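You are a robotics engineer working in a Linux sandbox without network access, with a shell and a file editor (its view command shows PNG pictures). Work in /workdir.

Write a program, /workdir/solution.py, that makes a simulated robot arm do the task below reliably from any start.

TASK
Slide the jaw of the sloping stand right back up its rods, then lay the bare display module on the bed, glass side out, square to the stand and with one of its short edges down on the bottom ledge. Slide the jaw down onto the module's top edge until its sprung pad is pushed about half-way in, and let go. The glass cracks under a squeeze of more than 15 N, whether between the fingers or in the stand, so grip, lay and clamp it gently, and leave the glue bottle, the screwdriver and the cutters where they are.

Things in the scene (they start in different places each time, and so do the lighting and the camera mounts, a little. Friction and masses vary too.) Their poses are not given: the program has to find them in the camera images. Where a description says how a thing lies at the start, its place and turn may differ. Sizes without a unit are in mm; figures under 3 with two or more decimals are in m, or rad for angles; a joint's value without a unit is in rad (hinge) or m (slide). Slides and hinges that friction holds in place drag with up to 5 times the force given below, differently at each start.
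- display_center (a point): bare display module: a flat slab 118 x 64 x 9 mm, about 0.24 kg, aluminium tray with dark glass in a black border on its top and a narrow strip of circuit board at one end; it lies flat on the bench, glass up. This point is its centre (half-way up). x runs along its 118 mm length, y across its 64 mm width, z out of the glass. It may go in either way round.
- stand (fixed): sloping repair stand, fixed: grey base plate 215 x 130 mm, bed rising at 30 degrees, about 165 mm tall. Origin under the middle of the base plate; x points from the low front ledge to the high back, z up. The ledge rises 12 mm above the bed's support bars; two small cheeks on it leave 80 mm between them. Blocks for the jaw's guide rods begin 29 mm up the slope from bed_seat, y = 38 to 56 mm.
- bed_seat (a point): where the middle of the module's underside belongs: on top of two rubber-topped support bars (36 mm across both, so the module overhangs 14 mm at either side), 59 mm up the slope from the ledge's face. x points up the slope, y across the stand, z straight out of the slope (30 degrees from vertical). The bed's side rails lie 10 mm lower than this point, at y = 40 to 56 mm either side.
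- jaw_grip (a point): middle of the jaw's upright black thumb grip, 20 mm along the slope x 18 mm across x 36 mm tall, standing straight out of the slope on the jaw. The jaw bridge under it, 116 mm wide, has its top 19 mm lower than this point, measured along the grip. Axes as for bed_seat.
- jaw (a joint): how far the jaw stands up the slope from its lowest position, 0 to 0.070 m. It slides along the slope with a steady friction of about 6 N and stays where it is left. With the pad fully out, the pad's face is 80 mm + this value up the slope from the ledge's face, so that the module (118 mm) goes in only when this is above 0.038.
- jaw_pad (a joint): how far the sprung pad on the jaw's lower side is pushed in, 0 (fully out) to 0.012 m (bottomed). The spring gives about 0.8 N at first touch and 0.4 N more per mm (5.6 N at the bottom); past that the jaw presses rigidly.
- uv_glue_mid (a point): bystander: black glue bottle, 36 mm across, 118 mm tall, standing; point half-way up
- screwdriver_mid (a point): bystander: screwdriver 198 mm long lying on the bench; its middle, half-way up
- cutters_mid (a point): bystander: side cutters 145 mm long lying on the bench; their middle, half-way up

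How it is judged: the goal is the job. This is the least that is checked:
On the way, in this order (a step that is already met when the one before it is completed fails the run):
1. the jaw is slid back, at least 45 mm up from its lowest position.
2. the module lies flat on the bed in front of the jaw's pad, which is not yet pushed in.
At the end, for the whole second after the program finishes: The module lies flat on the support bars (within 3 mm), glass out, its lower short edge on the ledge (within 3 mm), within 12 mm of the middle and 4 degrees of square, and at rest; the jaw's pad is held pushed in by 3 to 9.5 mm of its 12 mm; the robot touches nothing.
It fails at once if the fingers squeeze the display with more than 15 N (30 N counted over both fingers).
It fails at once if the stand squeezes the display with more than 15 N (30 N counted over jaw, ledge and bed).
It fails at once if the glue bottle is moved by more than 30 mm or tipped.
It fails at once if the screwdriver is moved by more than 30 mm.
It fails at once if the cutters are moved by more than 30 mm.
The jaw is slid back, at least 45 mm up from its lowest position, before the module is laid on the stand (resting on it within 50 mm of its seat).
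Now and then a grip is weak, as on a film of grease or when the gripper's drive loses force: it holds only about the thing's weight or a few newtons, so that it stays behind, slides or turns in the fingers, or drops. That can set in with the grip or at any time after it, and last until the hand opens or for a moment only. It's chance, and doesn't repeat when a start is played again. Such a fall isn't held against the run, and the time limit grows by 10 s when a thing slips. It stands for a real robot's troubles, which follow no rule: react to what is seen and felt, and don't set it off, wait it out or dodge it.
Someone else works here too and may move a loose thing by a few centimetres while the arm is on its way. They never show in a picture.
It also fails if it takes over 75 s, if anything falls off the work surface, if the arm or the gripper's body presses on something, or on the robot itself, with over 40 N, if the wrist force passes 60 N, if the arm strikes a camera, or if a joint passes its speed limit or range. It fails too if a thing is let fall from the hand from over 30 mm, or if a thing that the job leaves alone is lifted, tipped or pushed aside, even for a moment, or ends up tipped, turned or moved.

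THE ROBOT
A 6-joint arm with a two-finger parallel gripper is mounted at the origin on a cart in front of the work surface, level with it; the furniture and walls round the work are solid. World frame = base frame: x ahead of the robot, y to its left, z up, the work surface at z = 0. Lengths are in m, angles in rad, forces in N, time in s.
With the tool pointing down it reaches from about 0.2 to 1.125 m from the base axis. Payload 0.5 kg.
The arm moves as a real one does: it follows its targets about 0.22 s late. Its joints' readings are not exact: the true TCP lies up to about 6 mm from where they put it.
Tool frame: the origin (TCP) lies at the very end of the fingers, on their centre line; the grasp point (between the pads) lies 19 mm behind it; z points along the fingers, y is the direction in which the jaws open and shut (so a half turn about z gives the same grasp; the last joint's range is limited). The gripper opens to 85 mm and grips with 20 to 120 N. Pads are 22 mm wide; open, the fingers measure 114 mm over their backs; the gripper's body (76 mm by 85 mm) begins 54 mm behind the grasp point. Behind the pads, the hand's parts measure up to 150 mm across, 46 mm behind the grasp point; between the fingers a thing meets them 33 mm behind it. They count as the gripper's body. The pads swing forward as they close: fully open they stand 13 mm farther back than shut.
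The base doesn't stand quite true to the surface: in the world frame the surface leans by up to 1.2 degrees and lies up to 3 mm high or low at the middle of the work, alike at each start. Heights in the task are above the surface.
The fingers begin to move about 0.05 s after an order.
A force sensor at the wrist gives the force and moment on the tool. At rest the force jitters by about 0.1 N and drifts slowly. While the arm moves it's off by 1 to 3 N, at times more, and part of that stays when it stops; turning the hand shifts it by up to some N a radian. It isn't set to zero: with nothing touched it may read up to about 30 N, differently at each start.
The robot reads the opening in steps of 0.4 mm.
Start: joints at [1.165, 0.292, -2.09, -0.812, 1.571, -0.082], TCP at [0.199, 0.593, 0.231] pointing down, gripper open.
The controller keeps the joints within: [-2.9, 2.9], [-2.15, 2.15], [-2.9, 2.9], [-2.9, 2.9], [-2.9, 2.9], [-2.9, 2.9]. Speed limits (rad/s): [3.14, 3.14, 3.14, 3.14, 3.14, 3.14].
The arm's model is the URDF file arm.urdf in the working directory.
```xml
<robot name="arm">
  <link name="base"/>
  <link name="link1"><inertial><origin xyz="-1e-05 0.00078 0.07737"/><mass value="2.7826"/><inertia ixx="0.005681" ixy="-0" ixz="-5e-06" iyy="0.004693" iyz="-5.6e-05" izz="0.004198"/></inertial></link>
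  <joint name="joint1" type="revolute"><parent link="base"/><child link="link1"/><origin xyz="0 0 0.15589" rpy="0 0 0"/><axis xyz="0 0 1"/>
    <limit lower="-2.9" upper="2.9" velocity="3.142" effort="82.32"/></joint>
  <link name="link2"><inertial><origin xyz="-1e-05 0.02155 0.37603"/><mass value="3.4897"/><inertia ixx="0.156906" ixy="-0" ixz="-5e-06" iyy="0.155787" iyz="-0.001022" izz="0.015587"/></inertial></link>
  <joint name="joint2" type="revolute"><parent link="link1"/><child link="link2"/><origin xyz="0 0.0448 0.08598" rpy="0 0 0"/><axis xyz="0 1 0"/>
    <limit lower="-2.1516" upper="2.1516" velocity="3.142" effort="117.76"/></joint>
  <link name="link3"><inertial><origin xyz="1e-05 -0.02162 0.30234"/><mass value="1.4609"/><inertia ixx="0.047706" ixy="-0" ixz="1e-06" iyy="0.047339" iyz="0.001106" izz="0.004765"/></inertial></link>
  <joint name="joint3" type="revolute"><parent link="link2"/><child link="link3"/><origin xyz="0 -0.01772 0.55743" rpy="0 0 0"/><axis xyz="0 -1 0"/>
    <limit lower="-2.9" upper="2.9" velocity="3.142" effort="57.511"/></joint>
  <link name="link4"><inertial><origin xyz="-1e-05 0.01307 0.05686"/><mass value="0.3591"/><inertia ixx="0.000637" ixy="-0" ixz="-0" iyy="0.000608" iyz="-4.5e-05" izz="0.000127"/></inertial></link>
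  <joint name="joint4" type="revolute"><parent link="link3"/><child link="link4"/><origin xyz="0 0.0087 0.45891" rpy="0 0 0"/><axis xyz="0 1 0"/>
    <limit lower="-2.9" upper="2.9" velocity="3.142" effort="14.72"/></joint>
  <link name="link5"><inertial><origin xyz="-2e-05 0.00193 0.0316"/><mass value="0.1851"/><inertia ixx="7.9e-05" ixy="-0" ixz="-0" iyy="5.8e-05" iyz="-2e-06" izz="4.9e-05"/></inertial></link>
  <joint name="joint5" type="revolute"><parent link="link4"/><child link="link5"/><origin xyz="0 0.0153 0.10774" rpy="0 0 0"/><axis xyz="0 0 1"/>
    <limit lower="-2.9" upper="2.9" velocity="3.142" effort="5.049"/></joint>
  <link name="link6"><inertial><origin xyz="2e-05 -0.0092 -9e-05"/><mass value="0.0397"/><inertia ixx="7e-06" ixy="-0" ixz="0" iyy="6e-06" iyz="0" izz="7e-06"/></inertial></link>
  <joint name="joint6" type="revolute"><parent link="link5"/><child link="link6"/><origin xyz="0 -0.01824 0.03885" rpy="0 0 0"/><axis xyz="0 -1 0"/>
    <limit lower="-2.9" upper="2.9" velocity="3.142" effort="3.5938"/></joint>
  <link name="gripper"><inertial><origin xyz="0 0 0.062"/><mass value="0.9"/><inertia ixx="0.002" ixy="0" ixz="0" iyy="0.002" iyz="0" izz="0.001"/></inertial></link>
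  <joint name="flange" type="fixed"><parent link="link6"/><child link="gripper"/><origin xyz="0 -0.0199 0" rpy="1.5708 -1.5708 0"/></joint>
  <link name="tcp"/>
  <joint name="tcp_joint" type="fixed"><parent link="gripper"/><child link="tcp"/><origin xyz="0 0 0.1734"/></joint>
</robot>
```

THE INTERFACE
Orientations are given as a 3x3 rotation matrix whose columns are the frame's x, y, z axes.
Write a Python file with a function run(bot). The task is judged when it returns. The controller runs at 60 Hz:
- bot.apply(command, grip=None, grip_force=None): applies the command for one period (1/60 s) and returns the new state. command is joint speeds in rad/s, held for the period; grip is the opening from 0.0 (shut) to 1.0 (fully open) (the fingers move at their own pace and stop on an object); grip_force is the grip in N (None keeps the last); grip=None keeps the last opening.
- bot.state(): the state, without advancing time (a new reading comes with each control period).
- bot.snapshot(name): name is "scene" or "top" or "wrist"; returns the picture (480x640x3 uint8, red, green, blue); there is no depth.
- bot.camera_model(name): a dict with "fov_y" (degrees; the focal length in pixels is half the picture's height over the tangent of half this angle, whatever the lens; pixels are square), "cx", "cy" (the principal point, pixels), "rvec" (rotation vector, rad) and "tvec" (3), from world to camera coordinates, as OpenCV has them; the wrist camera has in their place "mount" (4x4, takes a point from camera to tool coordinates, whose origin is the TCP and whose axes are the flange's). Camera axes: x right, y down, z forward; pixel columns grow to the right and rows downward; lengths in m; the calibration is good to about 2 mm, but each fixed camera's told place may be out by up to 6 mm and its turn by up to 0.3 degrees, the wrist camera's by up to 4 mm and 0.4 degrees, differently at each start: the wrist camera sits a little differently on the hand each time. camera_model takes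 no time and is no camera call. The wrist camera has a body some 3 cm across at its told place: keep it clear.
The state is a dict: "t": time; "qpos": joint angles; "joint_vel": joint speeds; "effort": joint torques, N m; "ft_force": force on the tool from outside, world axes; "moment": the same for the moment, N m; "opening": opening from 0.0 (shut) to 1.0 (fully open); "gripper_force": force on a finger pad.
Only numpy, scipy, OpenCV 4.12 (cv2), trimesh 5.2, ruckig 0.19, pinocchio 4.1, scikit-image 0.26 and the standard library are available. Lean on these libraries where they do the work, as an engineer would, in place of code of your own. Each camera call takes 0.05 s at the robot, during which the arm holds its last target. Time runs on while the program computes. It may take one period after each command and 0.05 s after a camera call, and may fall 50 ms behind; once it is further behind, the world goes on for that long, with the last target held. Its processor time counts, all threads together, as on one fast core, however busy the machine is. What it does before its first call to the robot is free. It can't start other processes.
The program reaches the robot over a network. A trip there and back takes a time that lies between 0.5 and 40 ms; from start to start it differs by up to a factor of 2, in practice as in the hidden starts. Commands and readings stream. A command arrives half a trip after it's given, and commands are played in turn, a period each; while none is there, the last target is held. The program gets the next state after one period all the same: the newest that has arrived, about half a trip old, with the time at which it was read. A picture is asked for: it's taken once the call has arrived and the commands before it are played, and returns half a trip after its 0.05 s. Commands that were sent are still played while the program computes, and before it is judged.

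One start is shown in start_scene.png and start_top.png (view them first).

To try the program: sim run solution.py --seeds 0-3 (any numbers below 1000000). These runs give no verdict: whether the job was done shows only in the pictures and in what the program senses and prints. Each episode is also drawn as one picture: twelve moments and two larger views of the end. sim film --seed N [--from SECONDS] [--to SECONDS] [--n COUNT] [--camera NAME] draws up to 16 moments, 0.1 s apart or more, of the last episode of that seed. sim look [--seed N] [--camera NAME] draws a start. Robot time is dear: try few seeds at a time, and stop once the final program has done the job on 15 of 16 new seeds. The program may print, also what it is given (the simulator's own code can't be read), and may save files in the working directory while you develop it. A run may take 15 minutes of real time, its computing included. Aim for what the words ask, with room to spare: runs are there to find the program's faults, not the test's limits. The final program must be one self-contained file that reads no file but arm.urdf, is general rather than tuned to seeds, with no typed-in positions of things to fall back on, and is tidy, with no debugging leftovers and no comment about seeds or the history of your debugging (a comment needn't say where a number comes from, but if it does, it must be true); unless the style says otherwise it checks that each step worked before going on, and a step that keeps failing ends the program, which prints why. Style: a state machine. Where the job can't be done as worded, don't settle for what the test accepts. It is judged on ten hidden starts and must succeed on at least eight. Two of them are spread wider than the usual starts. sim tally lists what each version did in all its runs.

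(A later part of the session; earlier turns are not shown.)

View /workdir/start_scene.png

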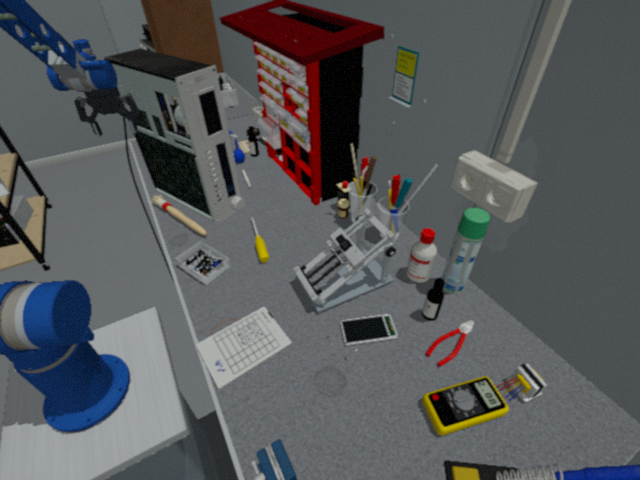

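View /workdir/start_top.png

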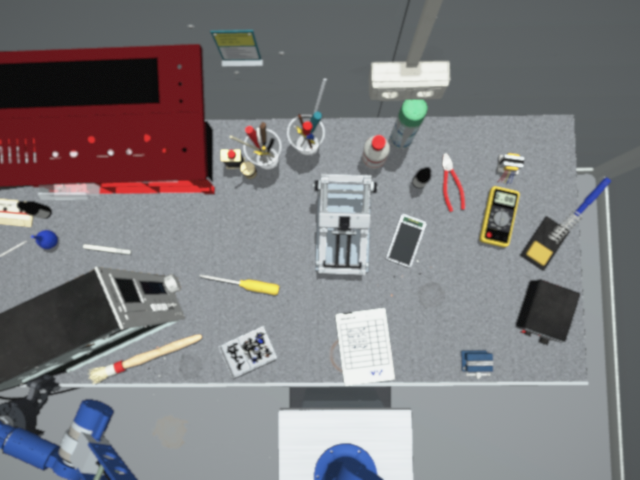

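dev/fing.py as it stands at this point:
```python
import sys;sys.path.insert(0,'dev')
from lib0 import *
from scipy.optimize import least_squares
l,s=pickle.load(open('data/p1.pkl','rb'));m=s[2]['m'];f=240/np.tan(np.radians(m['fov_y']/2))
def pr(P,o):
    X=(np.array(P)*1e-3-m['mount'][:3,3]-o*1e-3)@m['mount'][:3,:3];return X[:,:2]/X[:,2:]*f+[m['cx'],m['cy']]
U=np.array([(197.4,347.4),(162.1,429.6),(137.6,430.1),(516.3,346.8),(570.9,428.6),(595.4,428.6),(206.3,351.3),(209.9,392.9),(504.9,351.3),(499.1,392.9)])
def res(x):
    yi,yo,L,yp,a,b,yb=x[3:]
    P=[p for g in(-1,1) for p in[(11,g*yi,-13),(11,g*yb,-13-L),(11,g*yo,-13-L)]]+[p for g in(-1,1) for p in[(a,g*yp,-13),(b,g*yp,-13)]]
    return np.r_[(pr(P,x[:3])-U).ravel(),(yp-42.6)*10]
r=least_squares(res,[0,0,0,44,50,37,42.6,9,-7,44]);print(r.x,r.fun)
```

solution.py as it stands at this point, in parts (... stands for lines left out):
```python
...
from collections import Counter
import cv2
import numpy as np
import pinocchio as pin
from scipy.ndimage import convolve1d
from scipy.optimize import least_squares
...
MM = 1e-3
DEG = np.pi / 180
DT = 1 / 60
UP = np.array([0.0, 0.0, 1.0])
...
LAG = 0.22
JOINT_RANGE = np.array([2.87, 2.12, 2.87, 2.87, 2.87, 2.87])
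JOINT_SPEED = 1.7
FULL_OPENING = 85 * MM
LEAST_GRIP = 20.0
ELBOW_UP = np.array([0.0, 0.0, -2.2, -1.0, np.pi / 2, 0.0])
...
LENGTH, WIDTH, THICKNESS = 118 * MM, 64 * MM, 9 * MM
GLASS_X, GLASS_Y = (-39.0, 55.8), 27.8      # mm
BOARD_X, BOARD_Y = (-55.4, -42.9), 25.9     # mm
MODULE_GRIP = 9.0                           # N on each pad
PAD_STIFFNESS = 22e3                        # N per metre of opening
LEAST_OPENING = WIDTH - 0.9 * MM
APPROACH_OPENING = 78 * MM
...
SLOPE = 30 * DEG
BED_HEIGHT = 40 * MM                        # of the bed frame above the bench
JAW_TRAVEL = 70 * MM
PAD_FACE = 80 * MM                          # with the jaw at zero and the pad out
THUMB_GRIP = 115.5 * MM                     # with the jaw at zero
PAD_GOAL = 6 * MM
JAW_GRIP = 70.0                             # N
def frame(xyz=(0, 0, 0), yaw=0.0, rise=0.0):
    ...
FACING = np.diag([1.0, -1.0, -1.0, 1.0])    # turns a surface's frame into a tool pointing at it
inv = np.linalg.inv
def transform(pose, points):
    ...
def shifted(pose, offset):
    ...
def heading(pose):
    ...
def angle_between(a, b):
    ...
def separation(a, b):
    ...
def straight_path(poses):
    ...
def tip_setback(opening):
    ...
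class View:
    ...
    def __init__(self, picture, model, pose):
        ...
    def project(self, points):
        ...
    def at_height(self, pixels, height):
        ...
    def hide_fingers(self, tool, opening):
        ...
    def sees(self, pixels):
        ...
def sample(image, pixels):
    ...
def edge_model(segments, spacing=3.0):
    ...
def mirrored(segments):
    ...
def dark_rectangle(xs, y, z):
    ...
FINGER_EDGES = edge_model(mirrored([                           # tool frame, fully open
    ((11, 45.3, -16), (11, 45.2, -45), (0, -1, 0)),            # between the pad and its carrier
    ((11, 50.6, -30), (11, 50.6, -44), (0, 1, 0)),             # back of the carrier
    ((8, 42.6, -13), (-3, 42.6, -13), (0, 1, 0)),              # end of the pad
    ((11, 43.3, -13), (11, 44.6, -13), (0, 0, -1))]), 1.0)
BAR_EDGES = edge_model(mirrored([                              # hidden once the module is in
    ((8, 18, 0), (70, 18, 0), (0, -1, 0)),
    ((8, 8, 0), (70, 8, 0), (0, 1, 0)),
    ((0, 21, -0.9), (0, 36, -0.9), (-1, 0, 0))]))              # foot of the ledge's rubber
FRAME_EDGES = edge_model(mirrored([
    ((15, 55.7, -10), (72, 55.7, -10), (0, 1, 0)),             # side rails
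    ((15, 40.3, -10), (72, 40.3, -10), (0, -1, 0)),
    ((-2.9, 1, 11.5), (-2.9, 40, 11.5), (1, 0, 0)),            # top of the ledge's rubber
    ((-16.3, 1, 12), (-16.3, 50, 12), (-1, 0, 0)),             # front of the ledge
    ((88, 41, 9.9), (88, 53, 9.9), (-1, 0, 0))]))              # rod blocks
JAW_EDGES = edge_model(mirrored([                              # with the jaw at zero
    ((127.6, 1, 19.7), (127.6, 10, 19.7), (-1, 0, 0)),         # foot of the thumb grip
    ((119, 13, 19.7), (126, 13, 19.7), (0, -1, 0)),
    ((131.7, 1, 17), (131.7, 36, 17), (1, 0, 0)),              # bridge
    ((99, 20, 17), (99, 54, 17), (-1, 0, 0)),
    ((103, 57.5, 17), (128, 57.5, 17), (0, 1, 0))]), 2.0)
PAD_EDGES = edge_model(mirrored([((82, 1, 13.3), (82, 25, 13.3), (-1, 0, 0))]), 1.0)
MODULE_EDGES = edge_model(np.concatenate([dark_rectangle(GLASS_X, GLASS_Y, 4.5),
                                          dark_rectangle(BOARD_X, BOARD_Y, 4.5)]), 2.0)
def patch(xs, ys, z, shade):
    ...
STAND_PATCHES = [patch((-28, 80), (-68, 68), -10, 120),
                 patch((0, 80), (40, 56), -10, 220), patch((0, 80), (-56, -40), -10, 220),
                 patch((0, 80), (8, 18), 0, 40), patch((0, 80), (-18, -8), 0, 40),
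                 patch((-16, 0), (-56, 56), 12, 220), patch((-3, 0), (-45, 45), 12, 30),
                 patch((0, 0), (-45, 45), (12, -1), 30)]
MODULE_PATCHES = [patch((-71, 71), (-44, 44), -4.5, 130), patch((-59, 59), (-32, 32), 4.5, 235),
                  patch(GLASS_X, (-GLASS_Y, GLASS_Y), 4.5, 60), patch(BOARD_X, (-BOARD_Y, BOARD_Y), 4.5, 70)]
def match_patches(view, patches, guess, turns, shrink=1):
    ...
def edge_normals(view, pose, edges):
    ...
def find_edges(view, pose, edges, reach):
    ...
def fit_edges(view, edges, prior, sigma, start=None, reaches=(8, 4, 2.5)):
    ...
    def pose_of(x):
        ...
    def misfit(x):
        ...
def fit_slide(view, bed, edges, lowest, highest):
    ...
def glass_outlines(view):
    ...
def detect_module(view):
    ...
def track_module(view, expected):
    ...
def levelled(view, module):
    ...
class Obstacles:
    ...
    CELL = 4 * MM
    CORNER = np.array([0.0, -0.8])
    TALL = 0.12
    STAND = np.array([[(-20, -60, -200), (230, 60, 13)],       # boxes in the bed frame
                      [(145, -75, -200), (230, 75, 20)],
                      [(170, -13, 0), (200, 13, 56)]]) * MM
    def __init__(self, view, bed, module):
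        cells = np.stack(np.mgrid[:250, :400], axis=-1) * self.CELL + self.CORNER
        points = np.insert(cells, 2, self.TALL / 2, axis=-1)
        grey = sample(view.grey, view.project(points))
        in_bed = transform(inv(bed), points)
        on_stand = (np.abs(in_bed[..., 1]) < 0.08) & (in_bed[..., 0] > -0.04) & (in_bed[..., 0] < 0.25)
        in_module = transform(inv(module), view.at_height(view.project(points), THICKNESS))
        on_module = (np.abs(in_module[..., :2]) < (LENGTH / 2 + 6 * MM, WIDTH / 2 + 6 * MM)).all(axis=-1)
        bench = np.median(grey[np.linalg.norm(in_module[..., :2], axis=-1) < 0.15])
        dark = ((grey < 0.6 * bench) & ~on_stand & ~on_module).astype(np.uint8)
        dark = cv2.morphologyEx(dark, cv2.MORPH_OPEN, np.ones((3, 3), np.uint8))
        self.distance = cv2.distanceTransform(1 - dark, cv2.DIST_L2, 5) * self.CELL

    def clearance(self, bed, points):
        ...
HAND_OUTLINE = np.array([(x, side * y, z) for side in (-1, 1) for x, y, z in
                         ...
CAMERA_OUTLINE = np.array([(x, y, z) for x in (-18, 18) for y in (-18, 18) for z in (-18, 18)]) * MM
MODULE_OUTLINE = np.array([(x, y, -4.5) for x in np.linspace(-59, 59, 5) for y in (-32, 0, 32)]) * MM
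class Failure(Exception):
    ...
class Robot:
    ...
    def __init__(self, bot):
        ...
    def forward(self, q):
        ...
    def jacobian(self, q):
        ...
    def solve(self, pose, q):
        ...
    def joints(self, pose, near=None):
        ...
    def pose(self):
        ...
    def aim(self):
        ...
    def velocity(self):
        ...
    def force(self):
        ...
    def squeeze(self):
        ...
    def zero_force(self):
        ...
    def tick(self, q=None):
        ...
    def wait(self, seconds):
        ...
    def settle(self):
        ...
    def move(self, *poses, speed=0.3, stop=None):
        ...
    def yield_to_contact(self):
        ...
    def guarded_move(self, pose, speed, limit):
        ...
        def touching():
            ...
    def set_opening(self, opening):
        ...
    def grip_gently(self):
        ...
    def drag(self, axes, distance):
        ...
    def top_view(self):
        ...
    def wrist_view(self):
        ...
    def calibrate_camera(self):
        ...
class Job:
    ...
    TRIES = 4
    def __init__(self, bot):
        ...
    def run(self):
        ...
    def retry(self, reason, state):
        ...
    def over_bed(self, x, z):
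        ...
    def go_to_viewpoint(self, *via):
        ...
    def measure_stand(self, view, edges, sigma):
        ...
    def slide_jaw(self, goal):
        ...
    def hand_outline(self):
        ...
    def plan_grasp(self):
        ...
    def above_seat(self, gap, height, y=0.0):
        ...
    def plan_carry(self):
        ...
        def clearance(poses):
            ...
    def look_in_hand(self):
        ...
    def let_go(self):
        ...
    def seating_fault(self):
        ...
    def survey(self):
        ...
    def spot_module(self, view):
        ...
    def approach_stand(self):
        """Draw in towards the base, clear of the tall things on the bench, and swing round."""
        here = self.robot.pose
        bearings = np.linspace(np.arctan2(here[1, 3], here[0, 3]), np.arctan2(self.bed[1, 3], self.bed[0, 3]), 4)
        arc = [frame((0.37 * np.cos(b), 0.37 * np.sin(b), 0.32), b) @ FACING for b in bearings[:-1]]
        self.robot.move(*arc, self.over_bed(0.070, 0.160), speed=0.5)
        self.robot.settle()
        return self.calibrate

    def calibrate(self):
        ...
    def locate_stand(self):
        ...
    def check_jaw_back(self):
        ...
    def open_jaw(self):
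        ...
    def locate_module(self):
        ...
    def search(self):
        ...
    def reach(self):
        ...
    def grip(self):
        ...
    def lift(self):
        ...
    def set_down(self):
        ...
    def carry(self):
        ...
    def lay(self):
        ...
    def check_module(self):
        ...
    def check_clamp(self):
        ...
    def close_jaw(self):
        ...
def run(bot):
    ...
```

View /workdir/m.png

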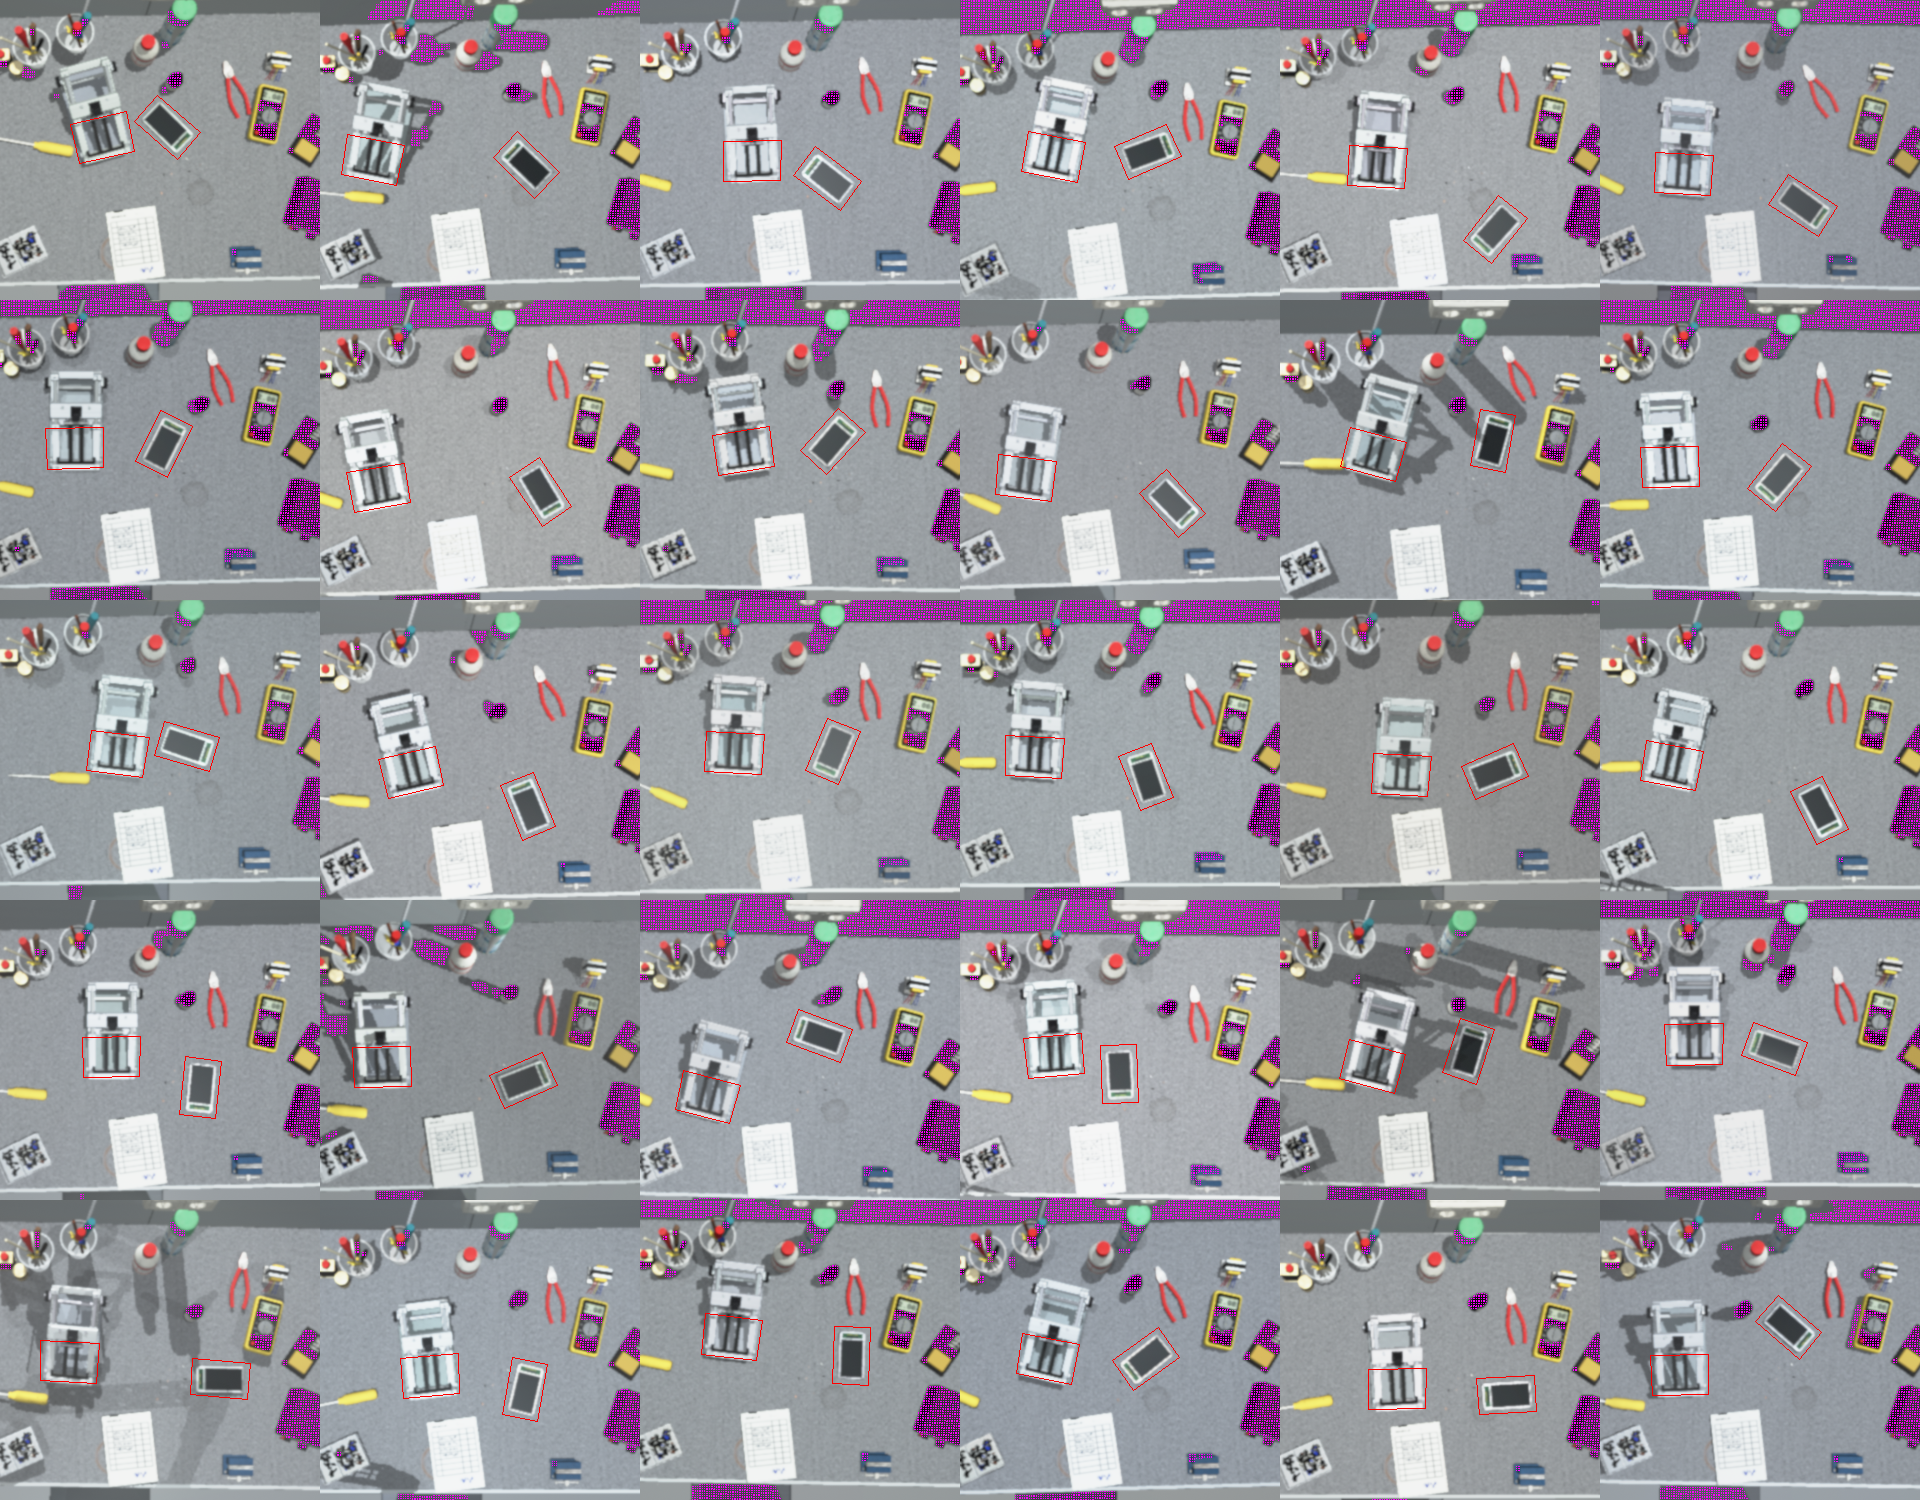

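```bash
cd /workdir; python - <<'E'
s=open('solution.py').read()
s=s.replace("""        self.robot.move(*arc, self.over_bed(0.070, 0.160), speed=0.5)
""","""        overview = self.bed @ frame((0.07, 0, 0), rise=-SLOPE / 2) @ frame((0, 0, 0.16)) @ FACING
        self.robot.move(*arc, overview, speed=0.5)
""").replace("grey < 0.6 * bench","grey < 0.55 * bench")
open('solution.py','w').write(s)
E
cat > dev/tail.py <<'E'

import pickle, time, traceback
np.set_printoptions(precision=2,suppress=True,linewidth=200)
class Spy:
    def __init__(s,bot):s.b=bot;s.log=[];s.shots=[];s.job=None
    def state(s):return s.b.state()
    def camera_model(s,n):return s.b.camera_model(n)
    def apply(s,c,grip=None,grip_force=None):
        st=s.b.apply(c,grip=grip,grip_force=grip_force);s.log.append(dict(st,g=grip,qt=s.job.robot.target.copy()));return st
    def snapshot(s,n):
        im=s.b.snapshot(n);j=s.job;s.shots.append(dict(n=n,im=im,m=s.b.camera_model(n),st=s.b.state(),mount=j.robot.mount,bed=j.bed,module=j.module,jaw=j.jaw));return im
_fe=fit_edges
def rp(T):return np.r_[T[:3,3]*1e3,np.degrees(pin.rpy.matrixToRpy(T[:3,:3]))]
VERB=VERBOSE
def fit_edges(*a,**k):
    r=_fe(*a,**k)
    if VERB:print('            fit',len(a[1]),rp(r[0]),round(r[1],2))
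    return r
_fs=fit_slide
def fit_slide(*a):
    r=_fs(*a)
    if VERB:print('            slide',round(r[0]*1e3,2),round(r[1],2))
    return r
_gm=Robot.guarded_move
def gm(s,pose,speed,limit):
    r=_gm(s,pose,speed,limit);j=s.bot.job
    if VERB:print('            guard',r,'to goal',rp(inv(pose)@s.pose),'F',s.force@pose[:3,:3],'seat',rp(inv(j.bed)@s.pose@j.held) if j.held is not None else '')
    return r
Robot.guarded_move=gm
_li=Job.look_in_hand
def li(s):
    r=_li(s)
    if VERB:print('            held',r is not None and rp(FACING@s.held),round(s.robot.squeeze,1),round(s.robot.opening*1e3,2))
    return r
Job.look_in_hand=li
_sf=Job.seating_fault
def sf(s):print('            SEAT',rp(inv(s.bed)@s.module));return _sf(s)
Job.seating_fault=sf
_pc=Job.plan_carry
def pc(s):r=_pc(s);print('            route',[round(p[2,3],3) for p in r]);return r
Job.plan_carry=pc
def run(bot):
    s=Spy(bot);s.job=Job(s)
    try:s.job.run()
    except Exception:print(traceback.format_exc())
    name='data/run_%d.pkl'%int(abs(s.shots[0]['m']['tvec'][0])*1e6);print(name)
    L=s.log;print('minq3',min(x['qpos'][2] for x in L),'max gentle',max([x['gripper_force'] for x in L if x['opening']>.6]))
    pickle.dump((s.log,s.shots),open(name,'wb'))
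E
cat > dev/go.sh <<'E'
(cat solution.py; sed "s/VERBOSE/${2:-1}/" dev/tail.py; cat ${3:-/dev/null}) > dev/dbg.py; sim run dev/dbg.py --seeds $1
E
cat > dev/wt.py <<'E'
import sys,time,pickle;sys.path.insert(0,'.')
from solution import *
np.set_printoptions(precision=2,suppress=True,linewidth=200)
def rp(T):return np.r_[T[:3,3]*1e3,np.degrees(pin.rpy.matrixToRpy(T[:3,:3]))]
l,s=pickle.load(open('data/p1.pkl','rb'))
for x in s[2:]:
    v=View(x['im'],x['m'],x['m']['mount']);t=time.time();r=fit_edges(v,FINGER_EDGES,frame(),(5*MM,.2*DEG),reaches=(14,8,4,2.5));print(rp(r[0]),r[1],time.time()-t)
    v=View(x['im'],x['m'],x['T']@inv(r[0])@x['m']['mount']);t=time.time();m=detect_module(v);print('   ',m is not None and (rp(m),rp(levelled(v,m))),time.time()-t)
E
python dev/wt.py
```

```text
[-2.07 -2.38 -0.98  0.36 -0.01 -0.07] 0.9920634920634921 0.03120565414428711
    (array([ 577.22, -137.98,   -2.13,   -1.04,    0.56,   43.84]), array([ 577.1 , -137.79,   -1.67,   -0.8 ,    0.11,   43.97])) 0.09704446792602539
[-2.09 -2.4  -0.96  0.38 -0.02 -0.06] 1.0 0.03055858612060547
    False 0.029047727584838867
[-2.09 -2.41 -1.07  0.39 -0.01 -0.1 ] 1.0 0.03816819190979004
    False 0.02700495719909668
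[-2.09 -2.43 -1.09  0.43 -0.02 -0.09] 1.0 0.0324399471282959
    False 0.028840303421020508
[-2.06 -2.4  -1.02  0.4  -0.01 -0.04] 1.0 0.03329801559448242
    (array([ 577.04, -139.43,    0.27,   -1.05,    0.72,   44.08]), array([ 577.26, -138.82,    1.46,   -0.39,    0.38,   44.05])) 0.10104775428771973
[-2.06 -2.39 -1.03  0.39 -0.01 -0.02] 0.9841269841269841 0.03394889831542969
    False 0.028075218200683594
[-2.06 -2.45 -1.11  0.49 -0.01 -0.03] 1.0 0.035553693771362305
    (array([ 576.78, -140.71,    0.95,   -1.26,    0.57,   43.93]), array([ 576.71, -140.36,    1.54,   -1.07,    0.3 ,   44.05])) 0.1435708999633789
[-2.06 -2.4  -1.05  0.39 -0.   -0.03] 1.0 0.02165842056274414
    (array([ 577.63, -136.81,   -1.97,   -0.09,    0.39,   43.93]), array([ 577.68, -136.81,   -1.7 ,   -0.  ,    0.04,   43.91])) 0.06922125816345215
[-2.06 -2.43 -1.1   0.45 -0.01 -0.04] 1.0 0.022867918014526367
    (array([ 578.99, -134.8 ,   -0.2 ,   -1.13,    0.01,   44.04]), array([ 578.99, -134.75,   -0.1 ,   -0.3 ,   -0.04,   44.01])) 0.0679628849029541
```

```bash
cd /workdir; bash dev/go.sh 1
```

```text
seed 1: ran (45.86 s, 0.5 s of it while the program computed)
  peaks (forces smoothed over 0.04 s; joint_speed as a share of its limit): {'wrist_N': 28.57, 'joint_speed': 0.46}
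  printed:
      0.0 s  survey
      0.0 s  approach_stand
      3.2 s  calibrate
                fit 126 [-2.07 -2.4  -1.02  0.4  -0.01 -0.04] 0.99
                fit 126 [-2.07 -2.4  -1.01  0.4  -0.01 -0.04] 0.99
                fit 126 [  4.79   1.07 -14.53   0.09  -0.    -0.04] 0.51
      3.2 s  locate_stand
                fit 264 [523.47  18.25  40.04  -1.5  -29.14  14.74] 0.97
      4.7 s  check_jaw_back
                fit 264 [523.86  19.38  41.    -1.3  -28.9   14.5 ] 0.96
                slide 7.0 1.0
                fit 302 [523.81  19.43  40.92  -1.04 -28.83  14.3 ] 0.95
                slide 7.0 1.0
             jaw at 7.0 mm
      4.8 s  open_jaw
                guard False to goal [-0.49 -0.06 -0.07  0.02 -0.07  0.01] F [ 0.63 -0.58 -0.39] seat 
     13.7 s  check_jaw_back
                fit 264 [523.89  19.31  41.15  -1.28 -28.84  14.56] 0.97
                slide 70.1 0.92
                fit 302 [523.96  19.42  41.35  -1.14 -29.26  14.42] 0.96
                slide 70.0 1.0
             jaw at 70.0 mm
     13.8 s  locate_module
                fit 206 [ 578.92 -134.76   -0.05   -1.03    0.11   44.04] 1.0
                fit 206 [ 578.91 -134.75   -0.05   -1.01    0.06   44.04] 1.0
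                fit 206 [ 578.93 -134.7     0.14   -0.37    0.     44.02] 1.0
     15.4 s  reach
                fit 206 [ 579.77 -133.48    1.3    -0.7     0.2    43.99] 0.95
                fit 206 [ 579.78 -133.47    1.33   -0.61    0.17   44.  ] 0.95
                guard False to goal [-0.3  -0.83  0.62  0.11 -0.07 -0.01] F [ 0.14 -0.36 -0.88] seat 
                fit 206 [ 580.03 -133.28    1.66   -0.86    0.53   43.96] 1.0
                held [ 0.46 -0.61 10.59 -0.34  0.31 -0.04] 0.0 78.0
     18.8 s  grip
             gripping with 8.0 N
     19.4 s  lift
                fit 206 [ 580.05 -133.26    1.73   -0.53    0.51   43.97] 1.0
                held [ 0.3  -0.43 10.35  0.06  0.33 -0.05] 8.0 65.65
                fit 206 [ 580.18 -133.39   23.42   -0.5     0.54   43.94] 0.0
                fit 206 [ 579.4  -133.16    1.43   -0.63    0.25   43.98] 0.97
                held [ -0.03   0.5  -11.64  -0.07   0.04  -0.01] 0.0 65.65
             the module slipped as it was lifted
     20.7 s  set_down
     21.5 s  locate_module
                fit 206 [ 578.51 -134.58   -0.02   -0.96    0.03   43.96] 1.0
                fit 206 [ 578.51 -134.59   -0.06   -0.97    0.1    43.93] 1.0
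                fit 206 [ 578.51 -134.55    0.07   -0.43    0.     43.91] 1.0
     23.1 s  reach
                fit 206 [ 579.37 -133.24    1.21   -0.86    0.26   43.98] 0.99
                fit 206 [ 579.38 -133.23    1.24   -0.77    0.25   43.98] 0.99
                guard False to goal [-0.19 -0.59  0.26  0.08 -0.06 -0.01] F [-0.15 -0.26  0.46] seat [ -17.09 -159.85  -64.33   15.79   24.87   33.58]
                fit 206 [ 579.62 -133.06    1.68   -0.75    0.63   43.95] 1.0
                held [ 0.37 -0.43 10.36 -0.03  0.33 -0.04] 0.0 78.0
     26.6 s  grip
             gripping with 9.4 N
     27.1 s  lift
                fit 206 [ 579.62 -133.05    1.75   -0.44    0.62   43.94] 1.0
                held [ 0.3  -0.81 10.38  0.25  0.34 -0.08] 9.4 65.69
                fit 206 [ 580.78 -134.01   19.14   -0.44    0.71   43.95] 0.34
                fit 206 [ 579.1  -132.99    1.42   -0.6     0.24   43.98] 0.99
                held [ -0.15   0.51 -11.89   0.14  -0.04   0.  ] 0.0 65.69
             the module slipped as it was lifted
     28.4 s  set_down
     29.2 s  locate_module
                fit 206 [ 578.26 -134.27    0.13   -0.63    0.2    43.98] 1.0
                fit 206 [ 578.26 -134.28    0.12   -0.61    0.21   43.98] 1.0
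                fit 206 [ 578.28 -134.24    0.26   -0.17    0.04   43.96] 1.0
     30.9 s  reach
                fit 206 [ 579.05 -133.05    1.21   -0.81    0.3    43.97] 0.98
                fit 206 [ 579.06 -133.04    1.25   -0.72    0.26   43.96] 1.0
                guard False to goal [-0.52 -1.37  0.48  0.12 -0.07 -0.02] F [-0.26  0.37  0.87] seat [ -18.25 -159.1   -64.21   16.09   24.81   33.56]
                fit 206 [ 579.26 -132.88    1.66   -0.71    0.63   43.94] 1.0
                held [ 0.74 -1.36 10.6  -0.11  0.31 -0.04] 0.0 78.0
     34.4 s  grip
             gripping with 8.1 N
     35.1 s  lift
                fit 206 [ 579.28 -132.88    1.7    -0.48    0.63   43.94] 1.0
                held [ 0.17 -0.63 10.22  0.19  0.38 -0.05] 8.1 65.33
                fit 206 [ 581.32 -133.71   24.06   -0.65    0.57   43.97] 0.33
                fit 206 [ 581.23 -131.7    11.28   -0.3    -0.91   43.82] 0.43
                held False 0.0 65.33
             the module slipped as it was lifted
     36.2 s  set_down
     37.0 s  locate_module
                fit 206 [ 577.92 -134.09    0.18   -1.13    0.16   44.03] 1.0
                fit 206 [ 577.93 -134.09    0.19   -1.11    0.18   44.02] 1.0
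                fit 206 [ 577.92 -134.1     0.19   -1.19    0.13   44.03] 1.0
                fit 206 [ 579.05 -132.85    0.78   -6.3    28.83   41.62] 0.42
                fit 206 [ 577.93 -134.05    0.29   -0.54    0.06   44.01] 1.0
     38.6 s  reach
                fit 206 [ 578.73 -132.81    1.28   -0.89    0.25   44.  ] 1.0
                fit 206 [ 578.75 -132.8     1.32   -0.71    0.2    43.99] 0.98
                guard False to goal [-0.03 -0.3   0.05  0.04 -0.02 -0.01] F [-0.1  -0.07 -0.41] seat [  -5.85 -160.42  -45.23   16.08   25.12   33.62]
                fit 206 [ 579.01 -132.57    1.63   -0.73    0.41   43.99] 1.0
                held [ 0.32 -0.21 10.04 -0.04  0.2  -0.  ] 0.0 78.0
     42.1 s  grip
             gripping with 8.0 N
     43.2 s  lift
                fit 206 [ 578.96 -132.56    1.71   -0.58    0.53   44.02] 1.0
                held [ 0.24 -0.53 10.11  0.09  0.33 -0.01] 8.0 64.9
                fit 206 [ 580.42 -133.8    23.63   -0.62    0.51   44.04] 0.37
                fit 206 [ 581.15 -131.74   14.81   -1.78    1.84   44.18] 0.48
                held False 0.0 64.9
    Traceback (most recent call last):
      File "/workdir/dev/dbg.py", line 992, in run
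        try:s.job.run()
            ~~~~~~~~~^^
      File "/workdir/dev/dbg.py", line 610, in run
        state = state()
      File "/workdir/dev/dbg.py", line 874, in lift
        return self.retry("the module slipped as it was lifted", self.set_down)
               ~~~~~~~~~~^^^^^^^^^^^^^^^^^^^^^^^^^^^^^^^^^^^^^^^^^^^^^^^^^^^^^^
      File "/workdir/dev/dbg.py", line 615, in retry
        raise Failure(f"{reason}, {self.TRIES} times")
    program.Failure: the module slipped as it was lifted, 4 times
    
    data/run_58351.pkl
    minq3 -2.513359245083169 max gentle 9.434585076487565
seed 1 drawn, picture: /workdir/pics/film_4_1.png
1 run
```

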